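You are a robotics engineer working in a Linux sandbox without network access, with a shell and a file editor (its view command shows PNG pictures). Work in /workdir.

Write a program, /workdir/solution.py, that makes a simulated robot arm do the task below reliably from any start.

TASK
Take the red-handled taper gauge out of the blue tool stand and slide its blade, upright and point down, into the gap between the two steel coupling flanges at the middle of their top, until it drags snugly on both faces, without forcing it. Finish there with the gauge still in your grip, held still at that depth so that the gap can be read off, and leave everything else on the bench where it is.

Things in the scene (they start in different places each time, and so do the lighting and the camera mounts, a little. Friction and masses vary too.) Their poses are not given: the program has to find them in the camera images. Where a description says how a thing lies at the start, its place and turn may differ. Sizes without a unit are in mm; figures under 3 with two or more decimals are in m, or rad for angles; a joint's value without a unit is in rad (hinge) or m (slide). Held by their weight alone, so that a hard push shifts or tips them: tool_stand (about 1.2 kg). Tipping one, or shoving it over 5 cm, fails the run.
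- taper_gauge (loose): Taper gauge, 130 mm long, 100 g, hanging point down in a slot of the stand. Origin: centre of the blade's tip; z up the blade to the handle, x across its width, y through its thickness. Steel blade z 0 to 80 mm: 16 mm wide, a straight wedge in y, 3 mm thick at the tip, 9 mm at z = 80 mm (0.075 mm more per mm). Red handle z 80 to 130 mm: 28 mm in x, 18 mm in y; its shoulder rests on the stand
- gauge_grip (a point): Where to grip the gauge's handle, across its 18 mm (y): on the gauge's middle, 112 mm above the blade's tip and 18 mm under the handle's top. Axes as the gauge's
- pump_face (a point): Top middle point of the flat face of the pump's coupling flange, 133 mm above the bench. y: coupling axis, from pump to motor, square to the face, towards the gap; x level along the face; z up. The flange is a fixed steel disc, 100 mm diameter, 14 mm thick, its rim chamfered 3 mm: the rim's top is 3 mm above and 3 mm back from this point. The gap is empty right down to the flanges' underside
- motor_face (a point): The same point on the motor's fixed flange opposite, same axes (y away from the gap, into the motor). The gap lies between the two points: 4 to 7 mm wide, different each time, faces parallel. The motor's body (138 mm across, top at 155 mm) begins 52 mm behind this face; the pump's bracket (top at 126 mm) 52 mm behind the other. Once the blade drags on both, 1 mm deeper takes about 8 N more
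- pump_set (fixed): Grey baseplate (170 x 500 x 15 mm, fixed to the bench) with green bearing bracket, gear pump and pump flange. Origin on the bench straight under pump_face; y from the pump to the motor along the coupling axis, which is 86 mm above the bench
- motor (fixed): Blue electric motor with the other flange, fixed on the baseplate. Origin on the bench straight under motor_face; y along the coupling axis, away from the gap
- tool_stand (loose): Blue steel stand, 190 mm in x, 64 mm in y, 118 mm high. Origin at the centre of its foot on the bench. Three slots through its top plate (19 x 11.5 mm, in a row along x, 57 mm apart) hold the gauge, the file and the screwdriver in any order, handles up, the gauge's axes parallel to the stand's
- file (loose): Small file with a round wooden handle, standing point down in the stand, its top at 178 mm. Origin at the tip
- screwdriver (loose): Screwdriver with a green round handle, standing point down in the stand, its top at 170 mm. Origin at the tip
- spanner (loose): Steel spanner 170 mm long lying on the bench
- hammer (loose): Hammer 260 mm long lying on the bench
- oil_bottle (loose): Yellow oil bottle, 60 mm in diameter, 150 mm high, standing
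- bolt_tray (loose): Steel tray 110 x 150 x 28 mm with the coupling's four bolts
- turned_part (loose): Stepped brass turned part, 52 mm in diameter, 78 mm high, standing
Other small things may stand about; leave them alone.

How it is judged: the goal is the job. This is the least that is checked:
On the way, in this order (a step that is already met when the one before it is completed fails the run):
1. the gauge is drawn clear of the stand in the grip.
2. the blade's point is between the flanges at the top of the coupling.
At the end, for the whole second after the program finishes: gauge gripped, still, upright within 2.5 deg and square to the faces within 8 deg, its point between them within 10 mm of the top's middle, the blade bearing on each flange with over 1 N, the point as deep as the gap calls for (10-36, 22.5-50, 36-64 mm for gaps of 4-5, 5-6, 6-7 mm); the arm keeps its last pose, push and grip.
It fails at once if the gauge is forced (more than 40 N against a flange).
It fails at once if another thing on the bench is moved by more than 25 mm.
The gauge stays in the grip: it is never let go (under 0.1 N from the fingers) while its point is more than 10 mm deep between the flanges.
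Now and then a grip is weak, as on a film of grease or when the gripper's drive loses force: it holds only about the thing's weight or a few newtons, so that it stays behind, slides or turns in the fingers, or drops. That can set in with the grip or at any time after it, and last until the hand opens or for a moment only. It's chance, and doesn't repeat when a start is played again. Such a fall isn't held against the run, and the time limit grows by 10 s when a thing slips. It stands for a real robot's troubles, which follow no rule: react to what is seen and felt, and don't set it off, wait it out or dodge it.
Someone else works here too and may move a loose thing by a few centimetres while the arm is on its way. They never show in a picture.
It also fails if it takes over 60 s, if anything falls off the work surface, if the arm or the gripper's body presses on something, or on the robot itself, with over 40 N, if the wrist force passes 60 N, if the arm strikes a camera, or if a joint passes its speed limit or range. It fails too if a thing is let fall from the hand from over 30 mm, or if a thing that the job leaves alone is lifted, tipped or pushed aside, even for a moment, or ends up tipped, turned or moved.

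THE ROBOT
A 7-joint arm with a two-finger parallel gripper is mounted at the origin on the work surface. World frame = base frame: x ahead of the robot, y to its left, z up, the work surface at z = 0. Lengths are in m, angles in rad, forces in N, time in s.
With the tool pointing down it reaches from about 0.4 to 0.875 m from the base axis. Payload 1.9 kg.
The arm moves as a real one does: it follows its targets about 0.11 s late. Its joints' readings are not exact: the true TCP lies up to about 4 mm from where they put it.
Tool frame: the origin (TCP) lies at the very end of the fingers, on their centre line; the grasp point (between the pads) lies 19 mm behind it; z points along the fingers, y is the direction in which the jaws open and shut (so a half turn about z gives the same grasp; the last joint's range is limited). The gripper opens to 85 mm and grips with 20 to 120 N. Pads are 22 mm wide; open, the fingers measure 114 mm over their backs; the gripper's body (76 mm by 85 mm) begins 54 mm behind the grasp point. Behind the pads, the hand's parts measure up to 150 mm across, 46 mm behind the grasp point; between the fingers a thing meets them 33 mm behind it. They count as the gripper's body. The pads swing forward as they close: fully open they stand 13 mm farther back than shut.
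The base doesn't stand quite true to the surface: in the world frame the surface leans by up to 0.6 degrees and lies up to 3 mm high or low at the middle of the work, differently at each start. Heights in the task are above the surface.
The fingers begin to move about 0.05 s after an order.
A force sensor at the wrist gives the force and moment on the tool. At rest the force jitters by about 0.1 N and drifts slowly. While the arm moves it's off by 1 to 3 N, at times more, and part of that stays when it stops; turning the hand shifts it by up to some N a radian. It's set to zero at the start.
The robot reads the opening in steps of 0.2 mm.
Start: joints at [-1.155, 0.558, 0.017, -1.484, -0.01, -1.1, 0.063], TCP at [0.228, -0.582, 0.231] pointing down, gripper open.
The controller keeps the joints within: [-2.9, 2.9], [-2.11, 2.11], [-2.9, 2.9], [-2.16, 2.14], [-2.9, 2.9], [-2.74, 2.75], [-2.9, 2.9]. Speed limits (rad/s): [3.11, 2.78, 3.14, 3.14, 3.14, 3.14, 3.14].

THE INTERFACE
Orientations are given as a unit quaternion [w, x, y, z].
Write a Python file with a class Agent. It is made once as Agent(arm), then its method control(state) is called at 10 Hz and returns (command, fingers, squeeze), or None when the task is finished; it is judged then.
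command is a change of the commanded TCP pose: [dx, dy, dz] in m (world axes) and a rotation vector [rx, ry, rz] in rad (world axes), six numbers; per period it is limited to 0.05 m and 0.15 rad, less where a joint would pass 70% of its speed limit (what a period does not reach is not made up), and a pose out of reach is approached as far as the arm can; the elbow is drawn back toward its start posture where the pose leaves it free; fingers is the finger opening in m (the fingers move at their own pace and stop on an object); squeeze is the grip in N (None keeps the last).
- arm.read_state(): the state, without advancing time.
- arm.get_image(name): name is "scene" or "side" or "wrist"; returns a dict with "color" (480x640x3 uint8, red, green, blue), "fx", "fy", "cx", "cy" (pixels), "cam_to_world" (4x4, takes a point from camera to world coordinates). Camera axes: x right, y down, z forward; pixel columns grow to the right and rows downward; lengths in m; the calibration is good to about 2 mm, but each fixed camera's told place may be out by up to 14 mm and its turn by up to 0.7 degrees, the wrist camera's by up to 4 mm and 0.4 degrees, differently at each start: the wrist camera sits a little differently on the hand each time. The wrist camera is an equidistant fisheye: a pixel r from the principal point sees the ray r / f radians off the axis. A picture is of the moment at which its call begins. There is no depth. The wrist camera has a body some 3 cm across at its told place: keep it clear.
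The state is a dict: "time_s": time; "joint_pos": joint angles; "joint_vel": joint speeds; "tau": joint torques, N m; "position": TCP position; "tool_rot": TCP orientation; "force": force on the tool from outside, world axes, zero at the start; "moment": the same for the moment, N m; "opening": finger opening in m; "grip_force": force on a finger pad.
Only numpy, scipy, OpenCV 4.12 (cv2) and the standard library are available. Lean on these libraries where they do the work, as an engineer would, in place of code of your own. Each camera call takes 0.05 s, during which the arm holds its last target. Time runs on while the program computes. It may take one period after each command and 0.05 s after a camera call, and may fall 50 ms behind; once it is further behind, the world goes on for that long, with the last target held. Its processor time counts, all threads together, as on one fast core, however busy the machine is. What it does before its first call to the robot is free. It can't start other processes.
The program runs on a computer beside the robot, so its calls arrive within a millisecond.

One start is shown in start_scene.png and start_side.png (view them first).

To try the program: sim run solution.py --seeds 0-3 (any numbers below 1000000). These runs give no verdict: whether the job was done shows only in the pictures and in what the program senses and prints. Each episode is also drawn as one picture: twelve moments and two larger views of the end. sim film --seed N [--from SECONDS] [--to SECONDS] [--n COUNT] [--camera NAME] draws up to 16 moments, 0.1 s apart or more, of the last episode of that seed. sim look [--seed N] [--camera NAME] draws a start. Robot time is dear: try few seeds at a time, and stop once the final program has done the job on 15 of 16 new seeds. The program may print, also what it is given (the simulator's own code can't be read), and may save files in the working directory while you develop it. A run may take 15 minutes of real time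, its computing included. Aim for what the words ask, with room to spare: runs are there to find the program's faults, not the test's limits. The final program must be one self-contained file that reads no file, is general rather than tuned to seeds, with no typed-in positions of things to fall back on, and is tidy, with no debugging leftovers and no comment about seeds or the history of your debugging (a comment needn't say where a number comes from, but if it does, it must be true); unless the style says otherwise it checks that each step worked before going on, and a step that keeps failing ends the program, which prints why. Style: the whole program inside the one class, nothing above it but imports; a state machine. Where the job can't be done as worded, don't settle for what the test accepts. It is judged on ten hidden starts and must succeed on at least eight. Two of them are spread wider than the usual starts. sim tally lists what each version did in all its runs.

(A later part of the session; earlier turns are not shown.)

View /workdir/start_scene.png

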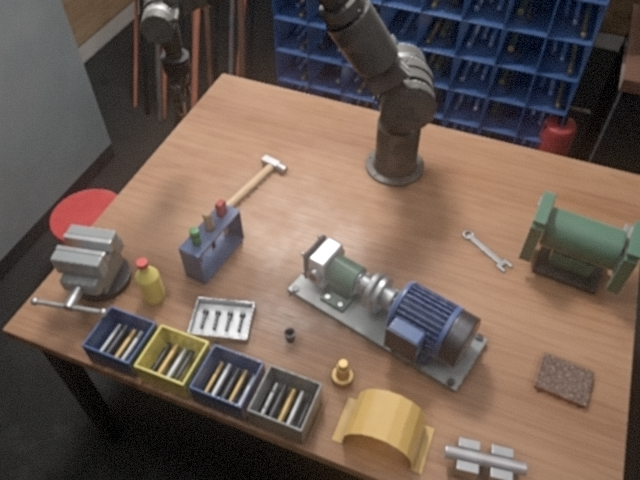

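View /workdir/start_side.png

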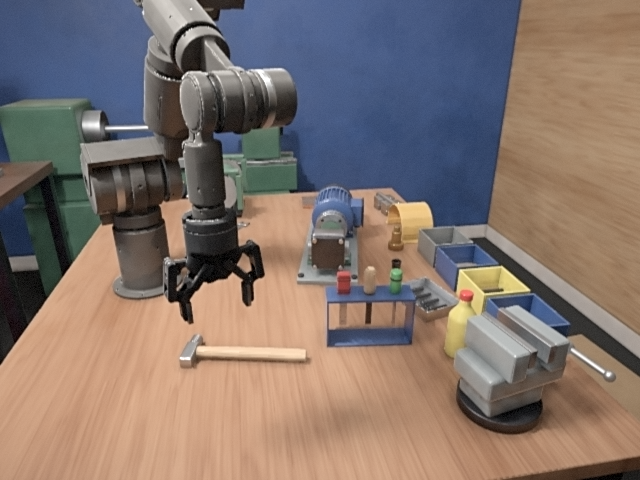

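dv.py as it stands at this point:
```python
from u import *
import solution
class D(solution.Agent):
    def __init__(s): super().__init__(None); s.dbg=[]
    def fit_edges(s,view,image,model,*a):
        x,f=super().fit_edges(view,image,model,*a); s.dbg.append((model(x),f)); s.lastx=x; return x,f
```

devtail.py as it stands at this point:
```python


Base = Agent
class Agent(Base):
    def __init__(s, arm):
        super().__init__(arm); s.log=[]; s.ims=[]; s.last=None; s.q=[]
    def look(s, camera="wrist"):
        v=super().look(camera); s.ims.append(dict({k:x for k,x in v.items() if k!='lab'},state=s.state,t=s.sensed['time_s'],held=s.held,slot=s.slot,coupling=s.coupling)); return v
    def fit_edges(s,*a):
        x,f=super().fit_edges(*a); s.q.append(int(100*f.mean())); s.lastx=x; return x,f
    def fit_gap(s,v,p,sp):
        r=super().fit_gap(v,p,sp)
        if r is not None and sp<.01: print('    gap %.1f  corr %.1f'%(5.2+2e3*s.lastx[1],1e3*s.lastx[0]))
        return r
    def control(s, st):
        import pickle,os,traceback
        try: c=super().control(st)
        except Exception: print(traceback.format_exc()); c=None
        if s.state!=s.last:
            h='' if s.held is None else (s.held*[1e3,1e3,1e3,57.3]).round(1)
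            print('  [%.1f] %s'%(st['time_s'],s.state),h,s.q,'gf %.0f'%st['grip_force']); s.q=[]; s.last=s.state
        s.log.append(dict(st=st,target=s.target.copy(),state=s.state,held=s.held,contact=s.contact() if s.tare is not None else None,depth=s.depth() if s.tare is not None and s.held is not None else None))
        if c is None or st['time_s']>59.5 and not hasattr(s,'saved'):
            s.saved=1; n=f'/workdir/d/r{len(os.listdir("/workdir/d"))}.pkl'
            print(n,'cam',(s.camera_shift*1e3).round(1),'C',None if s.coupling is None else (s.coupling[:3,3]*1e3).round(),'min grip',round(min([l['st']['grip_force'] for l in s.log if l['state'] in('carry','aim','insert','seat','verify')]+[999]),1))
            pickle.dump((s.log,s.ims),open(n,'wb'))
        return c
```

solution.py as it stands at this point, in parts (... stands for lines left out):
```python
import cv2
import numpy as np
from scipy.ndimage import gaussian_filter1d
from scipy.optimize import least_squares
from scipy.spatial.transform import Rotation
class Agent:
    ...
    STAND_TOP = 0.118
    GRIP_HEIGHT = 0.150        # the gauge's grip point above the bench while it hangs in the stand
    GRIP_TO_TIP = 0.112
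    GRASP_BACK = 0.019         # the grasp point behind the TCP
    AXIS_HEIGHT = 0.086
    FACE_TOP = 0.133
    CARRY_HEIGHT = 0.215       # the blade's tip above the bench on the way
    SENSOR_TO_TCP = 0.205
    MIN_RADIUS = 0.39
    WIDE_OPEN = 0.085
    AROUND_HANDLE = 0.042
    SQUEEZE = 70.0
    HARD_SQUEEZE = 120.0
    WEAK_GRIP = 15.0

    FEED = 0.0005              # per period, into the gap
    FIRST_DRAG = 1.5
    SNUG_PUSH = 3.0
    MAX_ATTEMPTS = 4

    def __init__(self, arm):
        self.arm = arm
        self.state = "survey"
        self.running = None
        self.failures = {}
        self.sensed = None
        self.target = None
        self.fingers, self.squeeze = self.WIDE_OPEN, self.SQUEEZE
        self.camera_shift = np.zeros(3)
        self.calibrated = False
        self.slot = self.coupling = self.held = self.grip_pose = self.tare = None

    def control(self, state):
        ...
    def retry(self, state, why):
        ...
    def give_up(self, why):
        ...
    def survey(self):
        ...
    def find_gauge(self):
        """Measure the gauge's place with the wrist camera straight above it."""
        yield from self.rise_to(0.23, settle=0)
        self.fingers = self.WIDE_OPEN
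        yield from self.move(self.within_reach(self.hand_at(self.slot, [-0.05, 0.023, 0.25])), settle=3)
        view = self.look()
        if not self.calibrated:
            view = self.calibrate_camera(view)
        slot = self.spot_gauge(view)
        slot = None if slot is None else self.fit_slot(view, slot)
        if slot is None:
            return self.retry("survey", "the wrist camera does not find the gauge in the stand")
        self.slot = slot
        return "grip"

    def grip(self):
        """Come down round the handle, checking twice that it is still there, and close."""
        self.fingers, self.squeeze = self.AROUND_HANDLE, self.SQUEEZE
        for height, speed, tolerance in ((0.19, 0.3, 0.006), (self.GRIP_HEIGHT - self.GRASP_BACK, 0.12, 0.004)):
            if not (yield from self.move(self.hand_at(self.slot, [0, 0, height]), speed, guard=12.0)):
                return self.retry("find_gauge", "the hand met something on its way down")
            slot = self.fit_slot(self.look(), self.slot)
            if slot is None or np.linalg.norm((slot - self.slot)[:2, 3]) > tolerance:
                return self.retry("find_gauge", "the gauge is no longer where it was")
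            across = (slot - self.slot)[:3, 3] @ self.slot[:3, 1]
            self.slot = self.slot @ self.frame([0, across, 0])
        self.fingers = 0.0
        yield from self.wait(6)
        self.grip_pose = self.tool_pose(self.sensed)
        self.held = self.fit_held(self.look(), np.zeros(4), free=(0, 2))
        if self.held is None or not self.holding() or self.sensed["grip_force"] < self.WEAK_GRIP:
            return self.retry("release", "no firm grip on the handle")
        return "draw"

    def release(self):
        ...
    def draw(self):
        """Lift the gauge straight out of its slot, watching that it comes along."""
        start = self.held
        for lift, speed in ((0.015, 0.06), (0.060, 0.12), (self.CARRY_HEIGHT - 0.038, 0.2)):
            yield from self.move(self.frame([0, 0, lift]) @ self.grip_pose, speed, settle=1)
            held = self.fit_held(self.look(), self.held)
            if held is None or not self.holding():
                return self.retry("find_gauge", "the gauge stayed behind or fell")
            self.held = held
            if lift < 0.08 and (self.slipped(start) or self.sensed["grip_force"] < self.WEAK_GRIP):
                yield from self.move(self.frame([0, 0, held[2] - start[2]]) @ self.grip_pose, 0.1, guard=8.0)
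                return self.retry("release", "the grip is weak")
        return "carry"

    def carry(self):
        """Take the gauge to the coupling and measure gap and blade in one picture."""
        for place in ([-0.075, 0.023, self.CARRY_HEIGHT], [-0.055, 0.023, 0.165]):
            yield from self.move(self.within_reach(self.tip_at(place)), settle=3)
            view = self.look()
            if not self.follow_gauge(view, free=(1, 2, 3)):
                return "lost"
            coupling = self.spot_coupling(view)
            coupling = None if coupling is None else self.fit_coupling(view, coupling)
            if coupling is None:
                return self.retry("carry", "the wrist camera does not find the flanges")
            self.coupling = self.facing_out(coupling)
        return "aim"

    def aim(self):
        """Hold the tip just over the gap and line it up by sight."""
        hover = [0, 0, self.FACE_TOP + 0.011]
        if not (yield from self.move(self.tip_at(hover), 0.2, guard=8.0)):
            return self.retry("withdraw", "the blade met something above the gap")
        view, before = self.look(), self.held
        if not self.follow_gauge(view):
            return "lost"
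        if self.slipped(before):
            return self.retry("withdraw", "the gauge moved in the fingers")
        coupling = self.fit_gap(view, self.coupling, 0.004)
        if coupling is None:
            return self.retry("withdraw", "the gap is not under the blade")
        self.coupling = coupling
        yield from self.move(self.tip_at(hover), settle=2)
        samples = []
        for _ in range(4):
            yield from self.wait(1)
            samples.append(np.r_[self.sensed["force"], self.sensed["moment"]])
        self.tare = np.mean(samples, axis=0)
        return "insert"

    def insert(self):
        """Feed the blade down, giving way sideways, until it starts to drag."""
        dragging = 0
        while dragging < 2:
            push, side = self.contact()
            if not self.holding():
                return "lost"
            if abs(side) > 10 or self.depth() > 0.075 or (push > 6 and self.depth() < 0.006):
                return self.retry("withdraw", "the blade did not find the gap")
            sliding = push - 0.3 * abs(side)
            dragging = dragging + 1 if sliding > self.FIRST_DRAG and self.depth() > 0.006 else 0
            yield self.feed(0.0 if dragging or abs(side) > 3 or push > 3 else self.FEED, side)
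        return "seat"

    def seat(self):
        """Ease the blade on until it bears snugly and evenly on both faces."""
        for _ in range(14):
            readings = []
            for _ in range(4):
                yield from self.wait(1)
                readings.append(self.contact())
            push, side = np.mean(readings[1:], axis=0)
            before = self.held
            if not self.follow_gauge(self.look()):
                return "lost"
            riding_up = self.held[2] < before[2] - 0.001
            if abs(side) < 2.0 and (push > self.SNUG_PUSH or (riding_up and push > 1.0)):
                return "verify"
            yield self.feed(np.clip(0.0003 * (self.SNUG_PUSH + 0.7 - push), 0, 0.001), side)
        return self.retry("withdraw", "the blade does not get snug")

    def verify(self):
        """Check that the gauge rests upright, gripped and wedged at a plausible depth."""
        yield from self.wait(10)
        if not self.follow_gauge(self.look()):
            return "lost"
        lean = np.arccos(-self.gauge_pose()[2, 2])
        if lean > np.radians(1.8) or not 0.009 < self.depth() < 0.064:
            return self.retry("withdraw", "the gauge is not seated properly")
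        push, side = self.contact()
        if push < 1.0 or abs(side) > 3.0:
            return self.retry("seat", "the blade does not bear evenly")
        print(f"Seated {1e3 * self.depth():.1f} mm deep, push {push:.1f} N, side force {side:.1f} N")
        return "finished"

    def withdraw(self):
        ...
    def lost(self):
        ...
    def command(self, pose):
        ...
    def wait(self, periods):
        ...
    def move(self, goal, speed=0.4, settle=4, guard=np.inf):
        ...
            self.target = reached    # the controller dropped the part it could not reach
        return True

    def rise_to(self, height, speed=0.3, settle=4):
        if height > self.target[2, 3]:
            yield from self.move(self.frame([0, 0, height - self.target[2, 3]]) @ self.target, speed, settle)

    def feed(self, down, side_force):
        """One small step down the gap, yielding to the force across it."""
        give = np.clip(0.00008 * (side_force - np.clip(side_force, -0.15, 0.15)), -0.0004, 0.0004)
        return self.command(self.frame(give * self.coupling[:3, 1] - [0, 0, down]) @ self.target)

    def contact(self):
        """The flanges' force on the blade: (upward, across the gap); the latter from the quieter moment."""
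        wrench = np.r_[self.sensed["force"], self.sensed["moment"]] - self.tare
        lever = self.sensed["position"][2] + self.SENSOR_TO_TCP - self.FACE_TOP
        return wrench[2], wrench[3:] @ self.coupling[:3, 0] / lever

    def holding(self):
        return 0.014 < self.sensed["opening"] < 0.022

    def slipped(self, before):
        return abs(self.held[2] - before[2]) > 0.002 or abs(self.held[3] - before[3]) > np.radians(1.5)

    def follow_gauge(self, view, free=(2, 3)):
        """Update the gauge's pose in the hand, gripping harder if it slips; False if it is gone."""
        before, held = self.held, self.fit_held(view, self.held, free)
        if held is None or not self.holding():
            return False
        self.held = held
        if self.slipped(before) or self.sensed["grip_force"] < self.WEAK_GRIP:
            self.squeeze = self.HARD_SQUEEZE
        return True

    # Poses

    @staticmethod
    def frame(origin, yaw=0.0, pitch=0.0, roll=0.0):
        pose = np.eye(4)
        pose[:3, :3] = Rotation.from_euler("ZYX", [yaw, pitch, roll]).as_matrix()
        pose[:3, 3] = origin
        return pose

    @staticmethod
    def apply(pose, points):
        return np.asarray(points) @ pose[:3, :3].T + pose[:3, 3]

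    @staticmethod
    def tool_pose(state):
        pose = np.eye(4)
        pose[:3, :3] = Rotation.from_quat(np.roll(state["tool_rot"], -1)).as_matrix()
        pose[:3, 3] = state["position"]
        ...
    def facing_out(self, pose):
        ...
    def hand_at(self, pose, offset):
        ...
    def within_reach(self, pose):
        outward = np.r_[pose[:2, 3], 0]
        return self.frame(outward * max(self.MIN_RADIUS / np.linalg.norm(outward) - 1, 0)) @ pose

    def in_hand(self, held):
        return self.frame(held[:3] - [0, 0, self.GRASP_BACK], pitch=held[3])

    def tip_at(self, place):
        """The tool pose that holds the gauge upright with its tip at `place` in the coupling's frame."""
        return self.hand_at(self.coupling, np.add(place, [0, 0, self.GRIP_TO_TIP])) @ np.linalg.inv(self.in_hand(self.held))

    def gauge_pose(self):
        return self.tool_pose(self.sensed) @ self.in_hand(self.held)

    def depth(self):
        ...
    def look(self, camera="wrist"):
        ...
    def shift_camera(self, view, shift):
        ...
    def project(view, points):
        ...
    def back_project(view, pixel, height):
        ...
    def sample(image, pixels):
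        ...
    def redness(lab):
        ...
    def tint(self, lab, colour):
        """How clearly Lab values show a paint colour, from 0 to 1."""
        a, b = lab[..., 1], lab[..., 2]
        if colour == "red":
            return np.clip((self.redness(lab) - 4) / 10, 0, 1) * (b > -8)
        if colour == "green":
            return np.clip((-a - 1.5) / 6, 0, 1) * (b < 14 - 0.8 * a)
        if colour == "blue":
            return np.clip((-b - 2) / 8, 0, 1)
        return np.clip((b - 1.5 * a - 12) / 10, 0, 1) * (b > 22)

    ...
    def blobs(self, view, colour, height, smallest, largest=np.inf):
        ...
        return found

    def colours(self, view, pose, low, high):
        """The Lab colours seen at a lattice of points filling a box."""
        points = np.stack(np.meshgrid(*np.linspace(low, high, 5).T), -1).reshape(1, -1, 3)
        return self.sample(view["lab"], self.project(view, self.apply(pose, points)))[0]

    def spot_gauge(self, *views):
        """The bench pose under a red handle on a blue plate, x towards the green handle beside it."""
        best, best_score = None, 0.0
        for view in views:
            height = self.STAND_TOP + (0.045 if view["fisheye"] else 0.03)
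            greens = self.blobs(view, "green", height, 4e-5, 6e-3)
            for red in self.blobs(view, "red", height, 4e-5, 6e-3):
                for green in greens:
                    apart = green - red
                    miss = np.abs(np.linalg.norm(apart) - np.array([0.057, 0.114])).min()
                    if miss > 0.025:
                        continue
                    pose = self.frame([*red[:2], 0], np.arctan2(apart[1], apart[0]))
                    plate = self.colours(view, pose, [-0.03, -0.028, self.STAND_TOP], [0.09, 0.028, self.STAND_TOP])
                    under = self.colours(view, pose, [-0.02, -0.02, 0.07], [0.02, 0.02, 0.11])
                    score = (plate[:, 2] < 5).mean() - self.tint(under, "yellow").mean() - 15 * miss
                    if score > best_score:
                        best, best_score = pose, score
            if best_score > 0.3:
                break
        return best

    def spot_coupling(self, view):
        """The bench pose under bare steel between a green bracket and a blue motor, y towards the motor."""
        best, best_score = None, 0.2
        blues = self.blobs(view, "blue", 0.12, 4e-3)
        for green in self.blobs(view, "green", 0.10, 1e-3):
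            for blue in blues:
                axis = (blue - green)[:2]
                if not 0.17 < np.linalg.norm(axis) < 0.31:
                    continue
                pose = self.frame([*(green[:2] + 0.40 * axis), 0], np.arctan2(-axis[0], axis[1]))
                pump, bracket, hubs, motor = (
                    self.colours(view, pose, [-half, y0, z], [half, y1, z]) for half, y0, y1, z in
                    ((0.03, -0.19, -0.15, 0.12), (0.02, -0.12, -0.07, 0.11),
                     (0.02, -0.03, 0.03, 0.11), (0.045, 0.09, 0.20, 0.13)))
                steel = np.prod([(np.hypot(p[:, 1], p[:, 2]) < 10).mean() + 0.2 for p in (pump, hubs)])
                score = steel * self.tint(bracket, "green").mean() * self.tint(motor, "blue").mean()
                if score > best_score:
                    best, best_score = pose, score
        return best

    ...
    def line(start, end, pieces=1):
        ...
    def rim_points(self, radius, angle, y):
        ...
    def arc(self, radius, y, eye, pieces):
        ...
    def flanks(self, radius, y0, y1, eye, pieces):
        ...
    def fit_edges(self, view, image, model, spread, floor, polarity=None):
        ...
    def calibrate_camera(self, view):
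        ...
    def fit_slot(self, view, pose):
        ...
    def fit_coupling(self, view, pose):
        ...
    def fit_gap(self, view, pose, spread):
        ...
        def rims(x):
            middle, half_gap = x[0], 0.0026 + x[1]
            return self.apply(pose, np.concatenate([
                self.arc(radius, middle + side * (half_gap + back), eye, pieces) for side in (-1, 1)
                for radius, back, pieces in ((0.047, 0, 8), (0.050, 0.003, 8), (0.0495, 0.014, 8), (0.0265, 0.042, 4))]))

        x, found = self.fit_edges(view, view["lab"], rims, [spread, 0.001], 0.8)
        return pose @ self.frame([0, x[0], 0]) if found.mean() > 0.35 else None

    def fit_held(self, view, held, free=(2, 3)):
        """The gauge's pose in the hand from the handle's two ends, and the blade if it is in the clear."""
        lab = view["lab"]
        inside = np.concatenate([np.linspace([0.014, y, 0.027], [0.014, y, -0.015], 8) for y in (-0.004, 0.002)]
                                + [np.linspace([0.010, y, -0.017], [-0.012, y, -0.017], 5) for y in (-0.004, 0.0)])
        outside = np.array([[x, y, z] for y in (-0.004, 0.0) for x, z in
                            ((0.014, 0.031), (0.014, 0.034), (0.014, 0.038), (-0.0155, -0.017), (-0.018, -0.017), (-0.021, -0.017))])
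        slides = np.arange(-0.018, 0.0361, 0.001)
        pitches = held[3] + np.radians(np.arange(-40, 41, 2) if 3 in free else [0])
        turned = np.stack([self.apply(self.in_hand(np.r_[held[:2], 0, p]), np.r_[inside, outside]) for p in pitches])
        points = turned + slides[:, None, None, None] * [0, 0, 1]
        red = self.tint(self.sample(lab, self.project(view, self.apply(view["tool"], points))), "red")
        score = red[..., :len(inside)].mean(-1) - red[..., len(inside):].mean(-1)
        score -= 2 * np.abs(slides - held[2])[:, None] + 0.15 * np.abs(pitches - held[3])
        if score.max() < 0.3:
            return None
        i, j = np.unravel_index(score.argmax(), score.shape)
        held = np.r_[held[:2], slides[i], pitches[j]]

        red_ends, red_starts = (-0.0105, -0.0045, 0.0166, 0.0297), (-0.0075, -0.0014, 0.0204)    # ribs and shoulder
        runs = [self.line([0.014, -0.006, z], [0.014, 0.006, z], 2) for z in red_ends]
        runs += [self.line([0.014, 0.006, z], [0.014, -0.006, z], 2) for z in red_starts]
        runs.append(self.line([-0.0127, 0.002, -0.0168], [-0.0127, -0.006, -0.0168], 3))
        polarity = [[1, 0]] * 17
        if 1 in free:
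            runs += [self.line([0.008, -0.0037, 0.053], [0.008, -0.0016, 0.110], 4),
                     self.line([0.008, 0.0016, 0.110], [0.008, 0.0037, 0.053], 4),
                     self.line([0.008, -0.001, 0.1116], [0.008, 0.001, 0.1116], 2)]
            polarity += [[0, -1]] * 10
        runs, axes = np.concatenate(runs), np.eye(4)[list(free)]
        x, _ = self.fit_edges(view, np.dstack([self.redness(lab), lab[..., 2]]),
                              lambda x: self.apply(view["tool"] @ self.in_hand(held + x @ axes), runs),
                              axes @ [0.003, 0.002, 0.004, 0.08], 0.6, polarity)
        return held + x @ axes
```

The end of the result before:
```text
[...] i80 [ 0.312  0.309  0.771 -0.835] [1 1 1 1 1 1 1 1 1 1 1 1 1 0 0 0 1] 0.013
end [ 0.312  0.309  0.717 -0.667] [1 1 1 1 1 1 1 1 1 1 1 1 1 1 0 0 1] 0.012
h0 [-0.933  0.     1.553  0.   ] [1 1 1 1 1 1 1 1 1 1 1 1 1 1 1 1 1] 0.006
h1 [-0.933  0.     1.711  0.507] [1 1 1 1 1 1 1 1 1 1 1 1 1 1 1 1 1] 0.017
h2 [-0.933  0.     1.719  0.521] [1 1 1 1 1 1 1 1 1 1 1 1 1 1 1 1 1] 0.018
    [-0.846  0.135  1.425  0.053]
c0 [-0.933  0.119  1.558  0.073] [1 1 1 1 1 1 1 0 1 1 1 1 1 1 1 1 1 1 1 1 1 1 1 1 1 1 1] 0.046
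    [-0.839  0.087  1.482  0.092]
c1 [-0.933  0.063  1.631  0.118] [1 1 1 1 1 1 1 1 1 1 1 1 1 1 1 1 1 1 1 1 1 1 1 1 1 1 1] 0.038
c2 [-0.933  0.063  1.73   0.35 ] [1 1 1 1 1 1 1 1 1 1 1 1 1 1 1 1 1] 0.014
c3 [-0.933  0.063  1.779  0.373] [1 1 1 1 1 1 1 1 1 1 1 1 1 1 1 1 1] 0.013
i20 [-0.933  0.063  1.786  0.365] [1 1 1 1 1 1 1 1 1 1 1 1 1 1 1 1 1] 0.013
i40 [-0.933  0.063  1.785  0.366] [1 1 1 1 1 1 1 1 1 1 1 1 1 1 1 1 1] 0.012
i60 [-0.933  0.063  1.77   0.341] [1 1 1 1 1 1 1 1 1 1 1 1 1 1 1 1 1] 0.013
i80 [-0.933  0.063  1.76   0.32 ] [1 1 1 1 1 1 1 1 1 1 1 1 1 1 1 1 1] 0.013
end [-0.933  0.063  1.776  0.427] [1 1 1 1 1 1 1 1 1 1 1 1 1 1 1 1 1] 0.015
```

```bash
cd /workdir; python3 - <<'E'
s=open('solution.py').read()
s=s.replace('''        self.held = self.fit_held(self.look(), np.zeros(4), free=(0, 2))
        if self.held is None or not self.holding() or self.sensed["grip_force"] < self.WEAK_GRIP:
            return self.retry("release", "no firm grip on the handle")
''','''        view = self.look()
        held = self.fit_held(view, np.zeros(4), free=(0, 2))
        self.held = self.as_gripped = None if held is None else self.fit_held(view, held)
        if self.held is None or not self.holding() or self.sensed["grip_force"] < self.WEAK_GRIP:
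            return self.retry("release", "no firm grip on the handle")
''')
s=s.replace("self.slot = self.coupling = self.held = self.grip_pose = self.tare = None","self.slot = self.coupling = self.tare = None\n        self.held = self.as_gripped = self.grip_pose = None")
s=s.replace("        start = self.held\n        for lift","        start = self.as_gripped\n        for lift")
s=s.replace('''    def tip_at(self''','''    def gauge_in_hand(self):
        """The gauge's pose on the tool; it hung upright when gripped, so pitch counts from then."""
        return self.in_hand(self.held - [0, 0, 0, self.as_gripped[3]])

    def tip_at(self''')
s=s.replace("np.linalg.inv(self.in_hand(self.held))","np.linalg.inv(self.gauge_in_hand())").replace("self.tool_pose(self.sensed) @ self.in_hand(self.held)","self.tool_pose(self.sensed) @ self.gauge_in_hand()")
open('solution.py','w').write(s)
E
cat solution.py devtail.py > dev.py; sim run dev.py --seeds 3-6
```

```text
seed 3: ran (26.2 s, 0.05 s of it while the program computed)
  peaks (forces smoothed over 0.04 s; joint_speed as a share of its limit): {'wrist_N': 7.31, 'joint_speed': 0.19}
  printed:
      [0.0] survey  [] gf 0
      [0.5] find_gauge  [] gf 0
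      [2.4] grip  [92, 100, 100] gf 0
      [5.4] draw [1.9 0.  0.7 0.8] [75, 75, 62, 75, 100, 100] gf 68
      [7.8] carry [1.9 0.  0.9 1. ] [100, 100, 100] gf 68
      [11.6] aim [1.9 0.  0.7 0.7] [92, 90, 75, 100, 92, 80] gf 68
        gap 4.2  corr 0.6
      [13.4] insert [1.9 0.  0.8 0.9] [100, 57] gf 68
      [22.9] seat [1.9 0.  0.8 0.9] [] gf 68
      [23.8] verify [1.9 0.  0.8 1. ] [100, 100] gf 69
    Seated 35.0 mm deep, push 2.3 N, side force -0.4 N
      [24.9] finished [1.9 0.  0.8 1.1] [100] gf 69
    /workdir/d/r6.pkl cam [-1.5 -0.7  1.3] C [473. 169.  -2.] min grip 68.2
seed 4: ran (7.95 s, 0.05 s of it while the program computed)
  peaks (forces smoothed over 0.04 s; joint_speed as a share of its limit): {'wrist_N': 1.25, 'joint_speed': 0.26}
  printed:
      [0.0] survey  [] gf 0
      [0.5] find_gauge  [] gf 0
    2.9 s: the wrist camera does not find the gauge in the stand; going to survey
      [2.9] survey  [100] gf 0
      [3.3] find_gauge  [] gf 0
    4.1 s: the wrist camera does not find the gauge in the stand; going to survey
      [4.1] survey  [] gf 0
      [4.5] find_gauge  [] gf 0
    5.3 s: the wrist camera does not find the gauge in the stand; going to survey
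      [5.3] survey  [] gf 0
      [5.8] find_gauge  [] gf 0
    Stopped in find_gauge: the wrist camera does not find the gauge in the stand, 4 times
      [6.6] finished  [] gf 0
    /workdir/d/r5.pkl cam [-1.5 -0.6 -3.8] C [515. 141.   0.] min grip 999
seed 5: ran (28.1 s)
  peaks (forces smoothed over 0.04 s; joint_speed as a share of its limit): {'wrist_N': 15.79, 'joint_speed': 0.27}
  printed:
      [0.0] survey  [] gf 0
      [0.5] find_gauge  [] gf 0
    2.9 s: the wrist camera does not find the gauge in the stand; going to survey
      [2.9] survey  [100] gf 0
      [3.4] find_gauge  [] gf 0
      [4.2] grip  [100, 100] gf 0
      [7.2] draw [ 1.9  0.  -2.7 -9.4] [100, 62, 81, 62, 100, 23] gf 69
    8.5 s: the grip is weak; going to release
      [8.5] release [1.9 0.  1.  0. ] [100] gf 68
      [9.0] grip [1.9 0.  1.  0. ] [] gf 0
      [11.9] draw [ 0.7  0.   1.9 -0.1] [100, 75, 87, 62, 100, 100] gf 68
      [14.2] carry [0.7 0.  1.9 0.2] [100, 100, 94] gf 68
      [16.9] aim [ 0.7 -0.5  1.7 -0.2] [96, 90, 71, 92, 90, 78] gf 68
        gap 3.3  corr 1.0
      [18.9] insert [ 0.7 -0.5  1.9  0.2] [88, 71] gf 68
      [24.8] seat [ 0.7 -0.5  1.9  0.2] [] gf 69
      [25.7] verify [ 0.7 -0.5  1.9  0.5] [94, 94] gf 69
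    Seated 17.3 mm deep, push 4.5 N, side force 0.2 N
      [26.8] finished [ 0.7 -0.5  1.9  0.6] [100] gf 69
    /workdir/d/r8.pkl cam [-4.  -1.5 -2.4] C [460. 101.  -1.] min grip 68.2
seed 6: ran (29.7 s)
  peaks (forces smoothed over 0.04 s; joint_speed as a share of its limit): {'wrist_N': 6.44, 'joint_speed': 0.2}
  printed:
      [0.0] survey  [] gf 0
      [0.5] find_gauge  [] gf 0
      [2.6] grip  [100, 100, 100] gf 0
      [5.5] draw [ 1.8  0.   0.3 -0.3] [75, 75, 62, 75, 100, 100] gf 68
      [7.9] carry [ 1.8  0.   0.4 -0.1] [100, 100, 88] gf 68
      [11.2] aim [ 1.8  0.4  0.3 -0.4] [100, 72, 82, 100, 65, 78] gf 68
        gap 5.3  corr 0.6
      [13.1] insert [ 1.8  0.4  0.3 -0.4] [100, 64] gf 68
      [26.9] seat [ 1.8  0.4  0.3 -0.4] [] gf 68
      [27.3] verify [1.8 0.4 0.4 0.2] [100] gf 68
    Seated 56.1 mm deep, push 2.0 N, side force -1.1 N
      [28.4] finished [1.8 0.4 0.5 0.2] [100] gf 68
    /workdir/d/r7.pkl cam [-1.1 -1.8  2.4] C [519.   2.   2.] min grip 68.1
seed 3 drawn, picture: /workdir/pics/film_9_3.png
seed 4 drawn, picture: /workdir/pics/film_9_4.png
seed 5 drawn, picture: /workdir/pics/film_9_5.png
seed 6 drawn, picture: /workdir/pics/film_9_6.png
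4 run
```

```bash
cd /workdir; cat >> dv.py <<'E'
def load(n):
    l,ims=pickle.load(open(f'd/r{n}.pkl','rb'))
    for v in ims: v['lab']=cv2.cvtColor(v['color'].astype(np.float32)/255,cv2.COLOR_RGB2Lab)
    return l,ims
def grid(im,n):
    im=list(im)+[np.zeros_like(im[0])]*(-len(im)%n)
    return np.vstack([np.hstack(im[i:i+n]) for i in range(0,len(im),n)])
E
cat > t7.py <<'E'
from dv import *
A=D(); out=[]
for n in (5,8):
    l,ims=load(n)
    for v in [v for v in ims if v['state']=='find_gauge'][:2]:
        A.dbg=[]; p=A.spot_gauge(v); print(ps(v['slot']),None if p is None else ps(p),A.blobs(v,'red',.163,4e-5,6e-3),A.blobs(v,'green',.163,4e-5,6e-3))
        if p is not None: print(A.fit_slot(v,p),[d[1].mean() for d in A.dbg])
        out.append(draw(v,A.dbg,k=1))
v=[v for v in ims if v['state']=='grip'][2]; A.dbg=[]; h=A.fit_held(v,np.zeros(4),(0,2)); out.append(draw(v,A.dbg,v['tool'][:3,3],(80,60),4)); A.dbg=[]; h2=A.fit_held(v,h); print(h,h2); out.append(draw(v,A.dbg,v['tool'][:3,3],(80,60),4))
cv2.imwrite('m.png',grid(out,3))
E
python3 t7.py
```

View /workdir/m.png

```text
[ 327.83 -370.59    0.     12.23] None [array([ 0.351, -0.354,  0.163]), array([ 0.325, -0.6  ,  0.163])] [array([ 0.413, -0.113,  0.163])]
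[ 327.91 -370.42    0.     12.14] None [array([ 0.349, -0.354,  0.163]), array([ 0.323, -0.602,  0.163])] [array([ 0.412, -0.109,  0.163])]
[ 501.02 -214.54    0.     16.67] None [array([ 0.662, -0.377,  0.163]), array([ 0.509, -0.2  ,  0.163])] [array([ 0.491, -0.032,  0.163])]
[ 501.25 -214.36    0.     16.73] [ 504.82 -199.87    0.     13.95] [array([ 0.66 , -0.378,  0.163]), array([ 0.505, -0.2  ,  0.163])] [array([ 0.592, -0.178,  0.163]), array([ 0.487, -0.03 ,  0.163])]
[[ 0.968 -0.249  0.     0.504]
 [ 0.249  0.968  0.    -0.2  ]
 [ 0.     0.     1.    -0.002]
 [ 0.     0.     0.     1.   ]] [np.float64(1.0), np.float64(1.0)]
[0.002 0.    0.001 0.   ] [ 0.002  0.    -0.003 -0.164]
```

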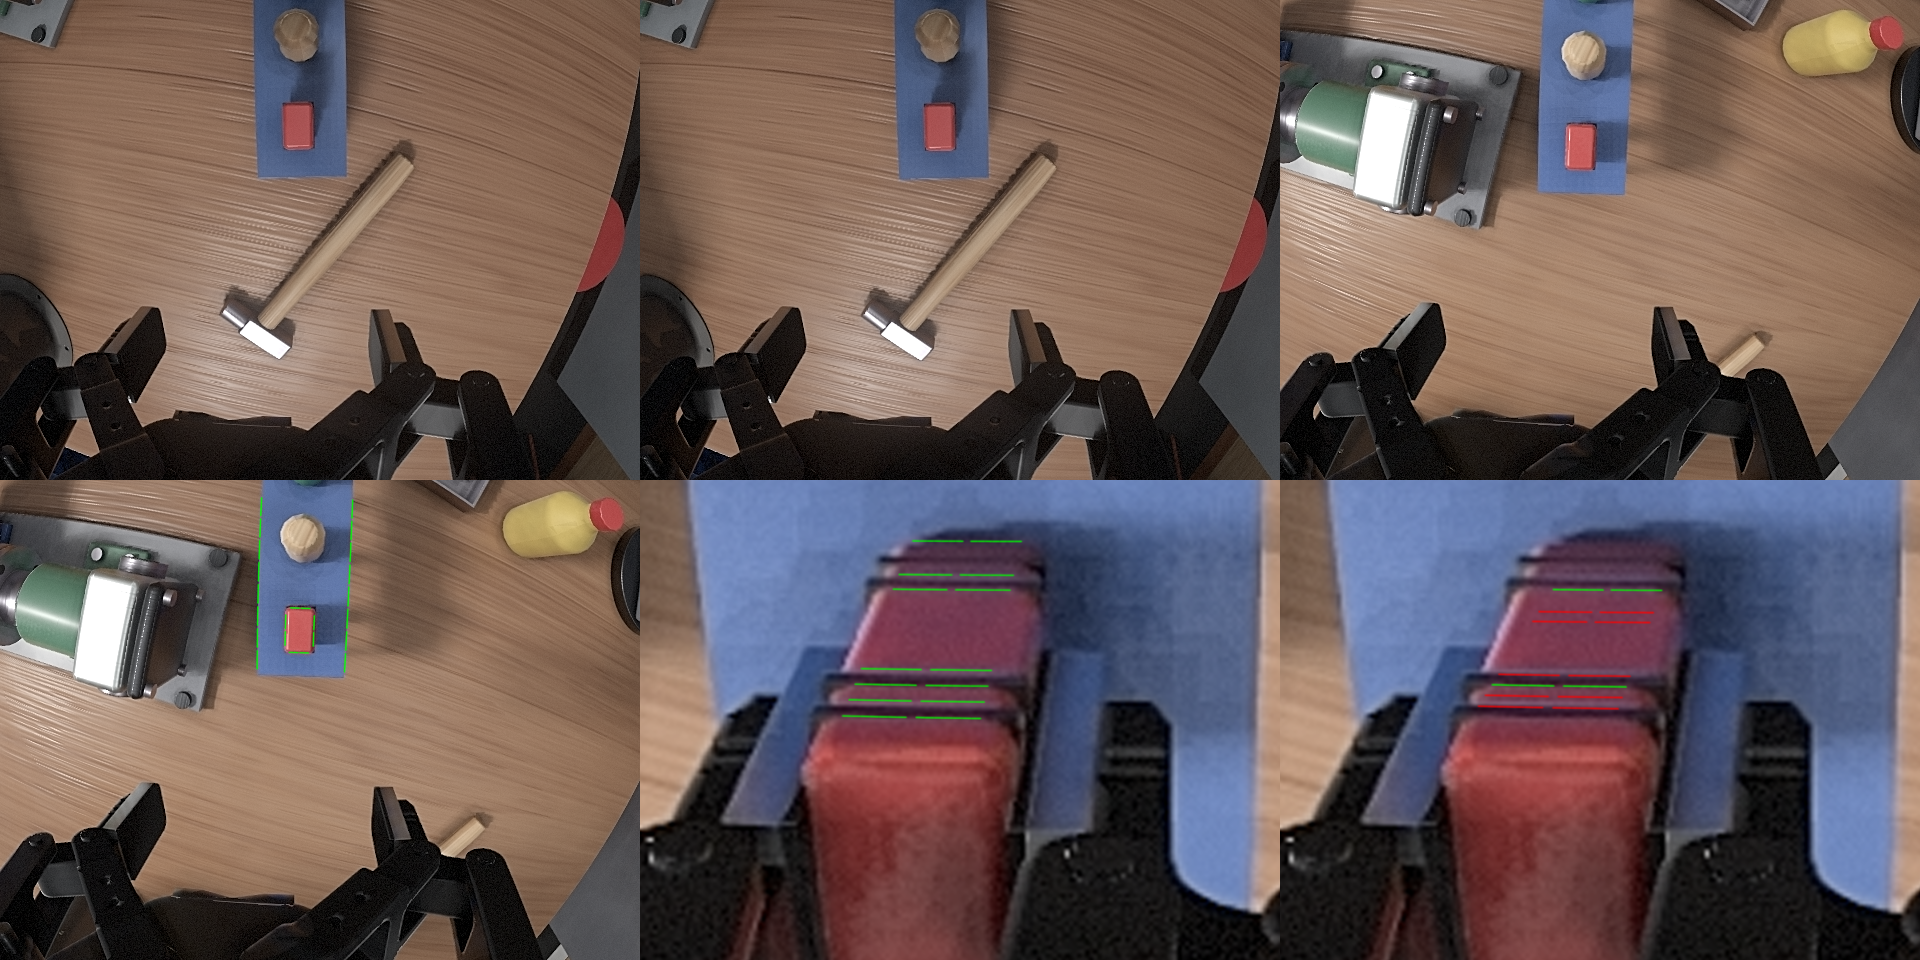

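```bash
cd /workdir; cat > pl.py <<'E'
from dv import *
import sys
out=[]
for n in sys.argv[1:]:
    l,ims=pickle.load(open(f'd/r{n}.pkl','rb')); C=ims[-1]['coupling']
    L=[x for x in l if x['state'] in('insert','seat','verify','finished','withdraw') and x['contact'] is not None]
    if not L: continue
    t=np.array([x['st']['time_s'] for x in L]); P=np.array([(x['st']['position']-C[:3,3])@C[:3,:3] for x in L])*1e3; F=np.array([x['contact'] for x in L]); d=np.array([x['depth'] for x in L])*1e3
    im=np.full((300,660,3),255,np.uint8); X=30+(t-t[0])*38
    for k in range(-3,8): cv2.line(im,(30,200-k*25),(660,200-k*25),(225,)*3 if k else (120,)*3); cv2.putText(im,str(k),(5,204-k*25),0,.4,(0,0,0))
    for y,c in((F[:,0],(0,0,255)),(F[:,1],(0,160,0)),(P[:,1],(255,0,0)),(d/10,(0,0,0)),(P[:,0],(200,200,0))): cv2.polylines(im,[np.c_[X,200-25*y].astype(np.int32)],False,c,1,cv2.LINE_AA)
    cv2.putText(im,f'r{n} yend {P[-1,1]:.2f}',(40,15),0,.5,(0,0,0)); out.append(im)
cv2.imwrite('m.png',grid(out,3 if len(out)>4 else 2))
E
python3 pl.py 6 7 8
```

View /workdir/m.png

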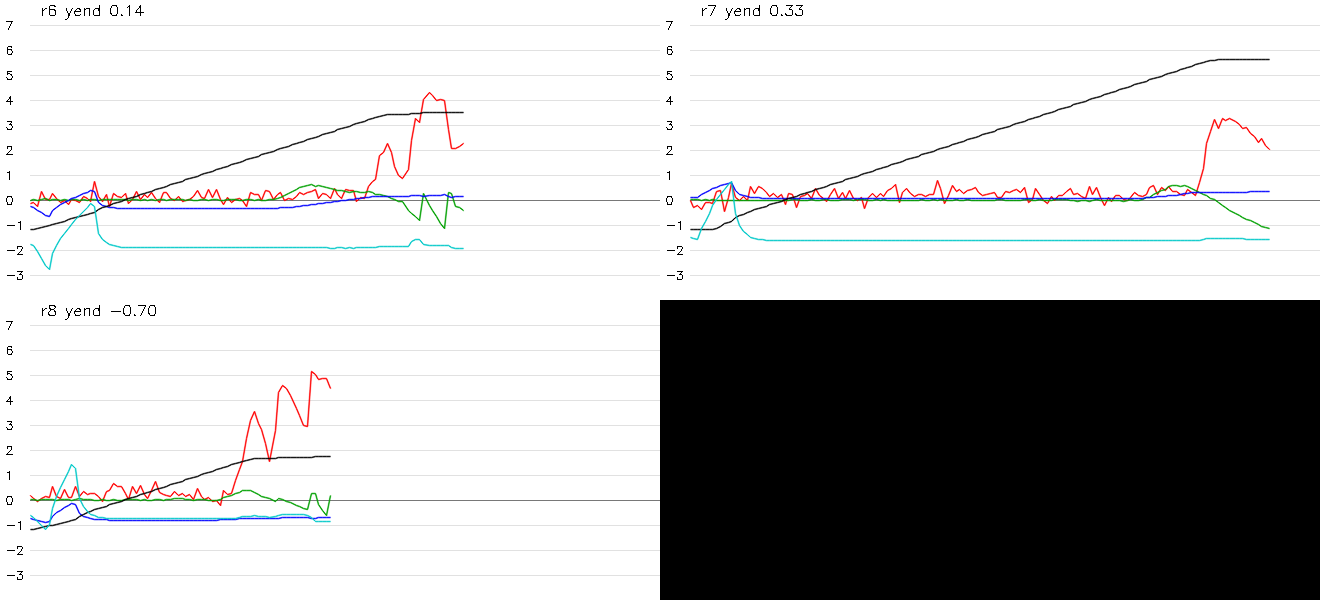

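```bash
cd /workdir; python3 - <<'E'
s=open('solution.py').read()
def rep(a,b):
    global s
    assert a in s, a
    s=s.replace(a,b)
rep("np.clip((self.redness(lab) - 4) / 10, 0, 1) * (b > -8)","np.clip((self.redness(lab) - 3) / 10, 0, 1)")
rep('''        yield from self.move(self.within_reach(self.hand_at(self.slot, [-0.05, 0.023, 0.25])), settle=3)
''','''        row_middle = self.slot @ self.frame([0.03, 0, 0])
        yield from self.move(self.within_reach(self.hand_at(row_middle, [-0.025, 0.023, 0.26])), settle=3)
''')
rep('"""Measure the gauge\'s place with the wrist camera straight above it."""','"""Measure the gauge\'s place with the wrist camera above the stand."""')
rep("        slot = self.spot_gauge(view)\n","        slot = self.spot_gauge(view, expected=self.slot)\n")
a=s.index("    def spot_gauge"); b=s.index("    def spot_coupling")
s=s[:a]+'''    def spot_gauge(self, *views, expected=None):
        """The bench pose under a red handle on a blue plate, x towards the green handle beside it."""
        best, best_score = None, 0.0
        for view in views:
            height = self.STAND_TOP + (0.045 if view["fisheye"] else 0.03)
            greens = self.blobs(view, "green", height, 4e-5, 6e-3)
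            for red in self.blobs(view, "red", height, 4e-5, 6e-3):
                rows = [(green - red, np.abs(np.linalg.norm(green - red) - np.array([0.057, 0.114])).min())
                        for green in greens]
                if expected is not None and np.linalg.norm(red[:2] - expected[:2, 3]) < 0.08:
                    rows.append((expected[:3, 0], 0.024))
                for along, miss in rows:
                    if miss > 0.025:
                        continue
                    pose = self.frame([*red[:2], 0], np.arctan2(along[1], along[0]))
                    plate = self.colours(view, pose, [-0.03, -0.028, self.STAND_TOP], [0.09, 0.028, self.STAND_TOP])
                    under = self.colours(view, pose, [-0.02, -0.02, 0.07], [0.02, 0.02, 0.11])
                    score = (plate[:, 2] < 5).mean() - self.tint(under, "yellow").mean() - 15 * miss
                    if score > best_score:
                        best, best_score = pose, score
            if best_score > 0.3:
                break
        return best

'''+s[b:]
rep("0.0026 + x[1]","0.0023 + x[1]")
a=s.index("    def fit_held")
s=s[:a]+'''    def handle_edges(self):
        """Where the red stops and starts on the held handle's near face (ribs, shoulder) and top."""
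        runs = [self.line([0.014, -0.006, z], [0.014, 0.006, z], 2) for z in (-0.0105, -0.0045, 0.0166, 0.0297)]
        runs += [self.line([0.014, 0.006, z], [0.014, -0.006, z], 2) for z in (-0.0075, -0.0014, 0.0204)]
        return np.concatenate(runs + [self.line([-0.0127, 0.002, -0.0168], [-0.0127, -0.006, -0.0168], 3)])

    def fit_held(self, view, held, free):
        """Refine the `free` parts of `held`, y from the blade; None unless the handle's edges fit."""
        runs = self.handle_edges()
        on_handle, polarity = len(runs), [[1, 0]] * len(runs)
        if 1 in free:
            runs = np.concatenate([runs, self.line([0.008, -0.0037, 0.053], [0.008, -0.0016, 0.110], 4),
                                   self.line([0.008, 0.0016, 0.110], [0.008, 0.0037, 0.053], 4),
                                   self.line([0.008, -0.001, 0.1116], [0.008, 0.001, 0.1116], 2)])
            polarity += [[0, -1]] * (len(runs) - on_handle)
        axes = np.eye(4)[list(free)]
        x, found = self.fit_edges(view, np.dstack([self.redness(view["lab"]), view["lab"][..., 2]]),
                                  lambda x: self.apply(view["tool"] @ self.in_hand(held + x @ axes), runs),
                                  axes @ [0.004, 0.002, 0.003, 0.05], 0.6, polarity)
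        return held + x @ axes if found[:on_handle].mean() > 0.6 else None

    def search_held(self, view, held):
        """The slide and pitch, over all that the fingers allow, that best explain the red in the picture."""
        runs = self.handle_edges()
        outward = np.sign(runs[:, -1, 1] - runs[:, 0, 1])
        edges = runs.mean(axis=1)
        inside = np.r_[np.linspace([0.014, 0, 0.026], [0.014, 0, -0.015], 8),
                       np.linspace([0.008, -0.002, -0.017], [-0.010, -0.002, -0.017], 4)]
        outside = np.array([[0.014, 0, 0.034], [0.014, 0, 0.039], [-0.016, -0.002, -0.017], [-0.020, -0.002, -0.017]])
        slides, pitches = np.arange(-0.018, 0.036, 0.0006), np.radians(np.arange(-35, 35.1, 1))
        turned = np.stack([self.apply(self.in_hand(np.r_[held[:2], 0, p]), np.r_[edges, inside, outside])
                           for p in pitches])
        pixels = self.project(view, self.apply(view["tool"], turned + slides[:, None, None, None] * [0, 0, 1]))
        red = cv2.blur(self.redness(view["lab"]), (9, 1))
        values = self.sample(np.dstack([gaussian_filter1d(red, 1.0, axis=0, order=1), np.clip(red / 12, 0, 1)]), pixels)
        on_edges, on_inside, on_outside = np.split(values, np.cumsum([len(edges), len(inside)]), axis=2)
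        score = (np.tanh(on_edges[..., 0] * outward / 2).mean(-1)
                 + on_inside[..., 1].mean(-1) - 0.5 * on_outside[..., 1].mean(-1))
        i, j = np.unravel_index(score.argmax(), score.shape)
        return np.r_[held[:2], slides[i], pitches[j]]

    def find_held(self, view, free=(2, 3)):
        """The gauge's pose in the hand now, or None if it cannot be made out."""
        held = self.fit_held(view, self.held, free)
        if held is None or self.slipped(held, self.held):
            start = self.search_held(view, self.held)
            held = self.fit_held(view, start, (0, 1, 2, 3) if 1 in free else free)
        return held
'''
rep('''        self.held = self.as_gripped = None if held is None else self.fit_held(view, held)''','''        self.held = self.as_gripped = None if held is None else self.fit_held(view, held, free=(2, 3))''')
rep("held = self.fit_held(self.look(), self.held)\n","held = self.find_held(self.look())\n")
rep("self.slipped(start)","self.slipped(held, start)")
rep("        if self.slipped(before):\n","        if self.slipped(self.held, before):\n")
rep('''    def slipped(self, before):
        return abs(self.held[2] - before[2]) > 0.002 or abs(self.held[3] - before[3]) > np.radians(1.5)
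''','''    @staticmethod
    def slipped(held, before):
        return abs(held[2] - before[2]) > 0.0015 or abs(held[3] - before[3]) > np.radians(1.5)
''')
rep('''        before, held = self.held, self.fit_held(view, self.held, free)
        if held is None or not self.holding():
            return False
        self.held = held
        if self.slipped(before) or self.sensed["grip_force"] < self.WEAK_GRIP:
            self.squeeze = self.HARD_SQUEEZE
        return True
''','''        held = self.find_held(view, free)
        if held is None or self.slipped(held, self.held) or self.sensed["grip_force"] < self.WEAK_GRIP:
            self.squeeze = self.HARD_SQUEEZE
        if held is not None:
            self.held = held
        return self.holding()
''')
rep('''    def feed(self, down, side_force):
        """One small step down the gap, yielding to the force across it."""
        give = np.clip(0.00008 * (side_force''','''    def feed(self, down, compliance):
        """One small step down the gap, yielding `compliance` m/N to the force across it."""
        side_force = self.contact()[1]
        give = np.clip(compliance * (side_force''')
rep("push > 3 else self.FEED, side)","push > 3 else self.FEED, self.GIVE_LOOSE)")
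rep('''                yield from self.wait(1)
                readings.append''','''                yield self.feed(0.0, self.GIVE_WEDGED)
                readings.append''')
rep("push, side = np.mean(readings[1:], axis=0)","push, side = np.sort(readings, axis=0)[-2, 0], readings[-1][1]")
rep("0, 0.001), side)","0, 0.001), self.GIVE_WEDGED)")
rep('''        yield from self.wait(10)
        if not''','''        for _ in range(12):
            yield self.feed(0.0, self.GIVE_WEDGED)
        if not''')
rep("    FIRST_DRAG = 1.5\n","    GIVE_LOOSE, GIVE_WEDGED = 8e-5, 1.5e-5    # sideways, per period and newton\n    FIRST_DRAG = 1.5\n")
rep("SNUG_PUSH = 3.0","SNUG_PUSH = 3.5")
rep("if push < 1.0 or abs(side) > 3.0:","if push < 0.5 or abs(side) > 3.0:")
open('solution.py','w').write(s)
s=open('devtail.py').read()
rep("        if s.state!=s.last:","""        if c is None and s.tare is not None and getattr(s,'extra',0)<10:
            s.extra=getattr(s,'extra',0)+1; c=(np.zeros(6),s.fingers,s.squeeze)
        if s.state!=s.last:""")
rep("5.2+2e3","4.6+2e3")
open('devtail.py','w').write(s)
E
cat > t8.py <<'E'
from dv import *
import time,sys
A=D()
for n in sys.argv[1:]:
    l,ims=load(n)
    for v in ims:
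        if v['state'] in('draw','carry','aim','seat','verify') and v['held'] is not None:
            t=time.time(); h=A.search_held(v,v['held']); t=time.time()-t; A.dbg=[]; h2=A.fit_held(v,h,(2,3))
            print(n,v['state'],(v['held']*[1e3,1e3,1e3,57.3]).round(1),(h*[1e3,1e3,1e3,57.3]).round(1),None if h2 is None else (h2*[1e3,1e3,1e3,57.3]).round(1),A.dbg[0][1].mean().round(2),round(t,3))
        if v['state']=='find_gauge': p=A.spot_gauge(v,expected=v['slot']); print(ps(A.fit_slot(v,p)))
E
python3 t8.py 5 6 7 8
```

```text
[ 350.65 -354.4     0.53   13.12]
[ 349.06 -354.05    4.17   13.09]
[ 349.11 -354.05    4.4    13.09]
[ 349.1  -354.02    4.13   13.12]
[ 455.44 -379.39   -2.91  175.4 ]
6 draw [1.9 0.  0.7 0.8] [1.9 0.  0.6 1. ] [1.9 0.  0.7 1. ] 1.0 0.038
6 draw [1.9 0.  0.7 1. ] [1.9 0.  0.6 1. ] [1.9 0.  0.7 0.7] 1.0 0.037
6 draw [1.9 0.  0.7 0.7] [1.9 0.  0.6 1. ] [1.9 0.  0.9 1. ] 1.0 0.038
6 carry [1.9 0.  0.9 1. ] [1.9 0.  0.6 1. ] [1.9 0.  0.8 0.9] 1.0 0.042
6 carry [1.9 0.2 0.8 1. ] [1.9 0.2 0.6 1. ] [1.9 0.2 0.8 0.9] 1.0 0.041
6 aim [1.9 0.  0.7 0.7] [1.9 0.  0.6 1. ] [1.9 0.  0.8 0.9] 1.0 0.041
6 seat [1.9 0.  0.8 0.9] [1.9 0.  0.6 1. ] [1.9 0.  0.9 1. ] 1.0 0.04
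6 seat [1.9 0.  0.9 1. ] [1.9 0.  0.6 1. ] [1.9 0.  0.8 1. ] 1.0 0.046
6 verify [1.9 0.  0.8 1. ] [1.9 0.  0.6 1. ] [1.9 0.  0.8 1.1] 1.0 0.043
[ 572.42 -414.65    3.43 -172.93]
7 draw [ 1.8  0.   0.3 -0.3] [ 1.8  0.  -0.   0. ] [ 1.8  0.   0.2 -0.2] 1.0 0.038
7 draw [ 1.8  0.   0.2 -0.2] [1.8 0.  0.6 0. ] [ 1.8  0.   0.3 -0.6] 1.0 0.039
7 draw [ 1.8  0.   0.3 -0.6] [1.8 0.  0.6 1. ] [ 1.8  0.   0.4 -0.1] 0.88 0.039
7 carry [ 1.8  0.   0.4 -0.1] [ 1.8  0.  -0.   0. ] [ 1.8  0.   0.4 -0.2] 0.94 0.045
7 carry [ 1.8  0.4  0.3 -0.4] [ 1.8  0.4 -0.   0. ] [ 1.8  0.4  0.3 -0.1] 0.94 0.062
7 aim [ 1.8  0.4  0.3 -0.4] [ 1.8  0.4 -0.   0. ] [ 1.8  0.4  0.3 -0.4] 1.0 0.04
7 seat [ 1.8  0.4  0.3 -0.4] [1.8 0.4 0.6 0. ] [1.8 0.4 0.4 0.2] 1.0 0.04
7 verify [1.8 0.4 0.4 0.2] [1.8 0.4 0.6 0. ] [1.8 0.4 0.4 0.2] 1.0 0.042
[ 508.79 -200.17   -4.32   14.45]
[ 504.48 -199.8    -1.96   14.43]
8 draw [ 1.9  0.  -2.7 -9.4] [1.9 0.  1.2 0. ] [1.9 0.  1.  0. ] 1.0 0.039
8 draw [ 0.7  0.   1.9 -0.1] [0.7 0.  1.8 1. ] [0.7 0.  2.  0.3] 1.0 0.04
8 draw [0.7 0.  2.  0.3] [0.7 0.  1.8 0. ] [ 0.7  0.   1.8 -0.3] 1.0 0.043
8 draw [ 0.7  0.   1.8 -0.3] [0.7 0.  1.8 0. ] [0.7 0.  1.9 0.2] 0.94 0.037
8 carry [0.7 0.  1.9 0.2] [0.7 0.  1.8 1. ] [0.7 0.  1.8 0.2] 0.94 0.038
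8 carry [ 0.7 -0.3  1.8  0.1] [ 0.7 -0.3  1.8  0. ] [ 0.7 -0.3  1.7  0.2] 0.88 0.041
8 aim [ 0.7 -0.5  1.7 -0.2] [ 0.7 -0.5  1.8  0. ] [ 0.7 -0.5  1.9  0.2] 0.88 0.042
8 seat [ 0.7 -0.5  1.9  0.2] [ 0.7 -0.5  1.8  1. ] [ 0.7 -0.5  1.9  0.4] 0.94 0.042
8 seat [ 0.7 -0.5  1.9  0.4] [ 0.7 -0.5  1.8  1. ] [ 0.7 -0.5  1.9  0.5] 0.94 0.04
8 verify [ 0.7 -0.5  1.9  0.5] [ 0.7 -0.5  1.8  1. ] [ 0.7 -0.5  1.9  0.6] 1.0 0.041
```

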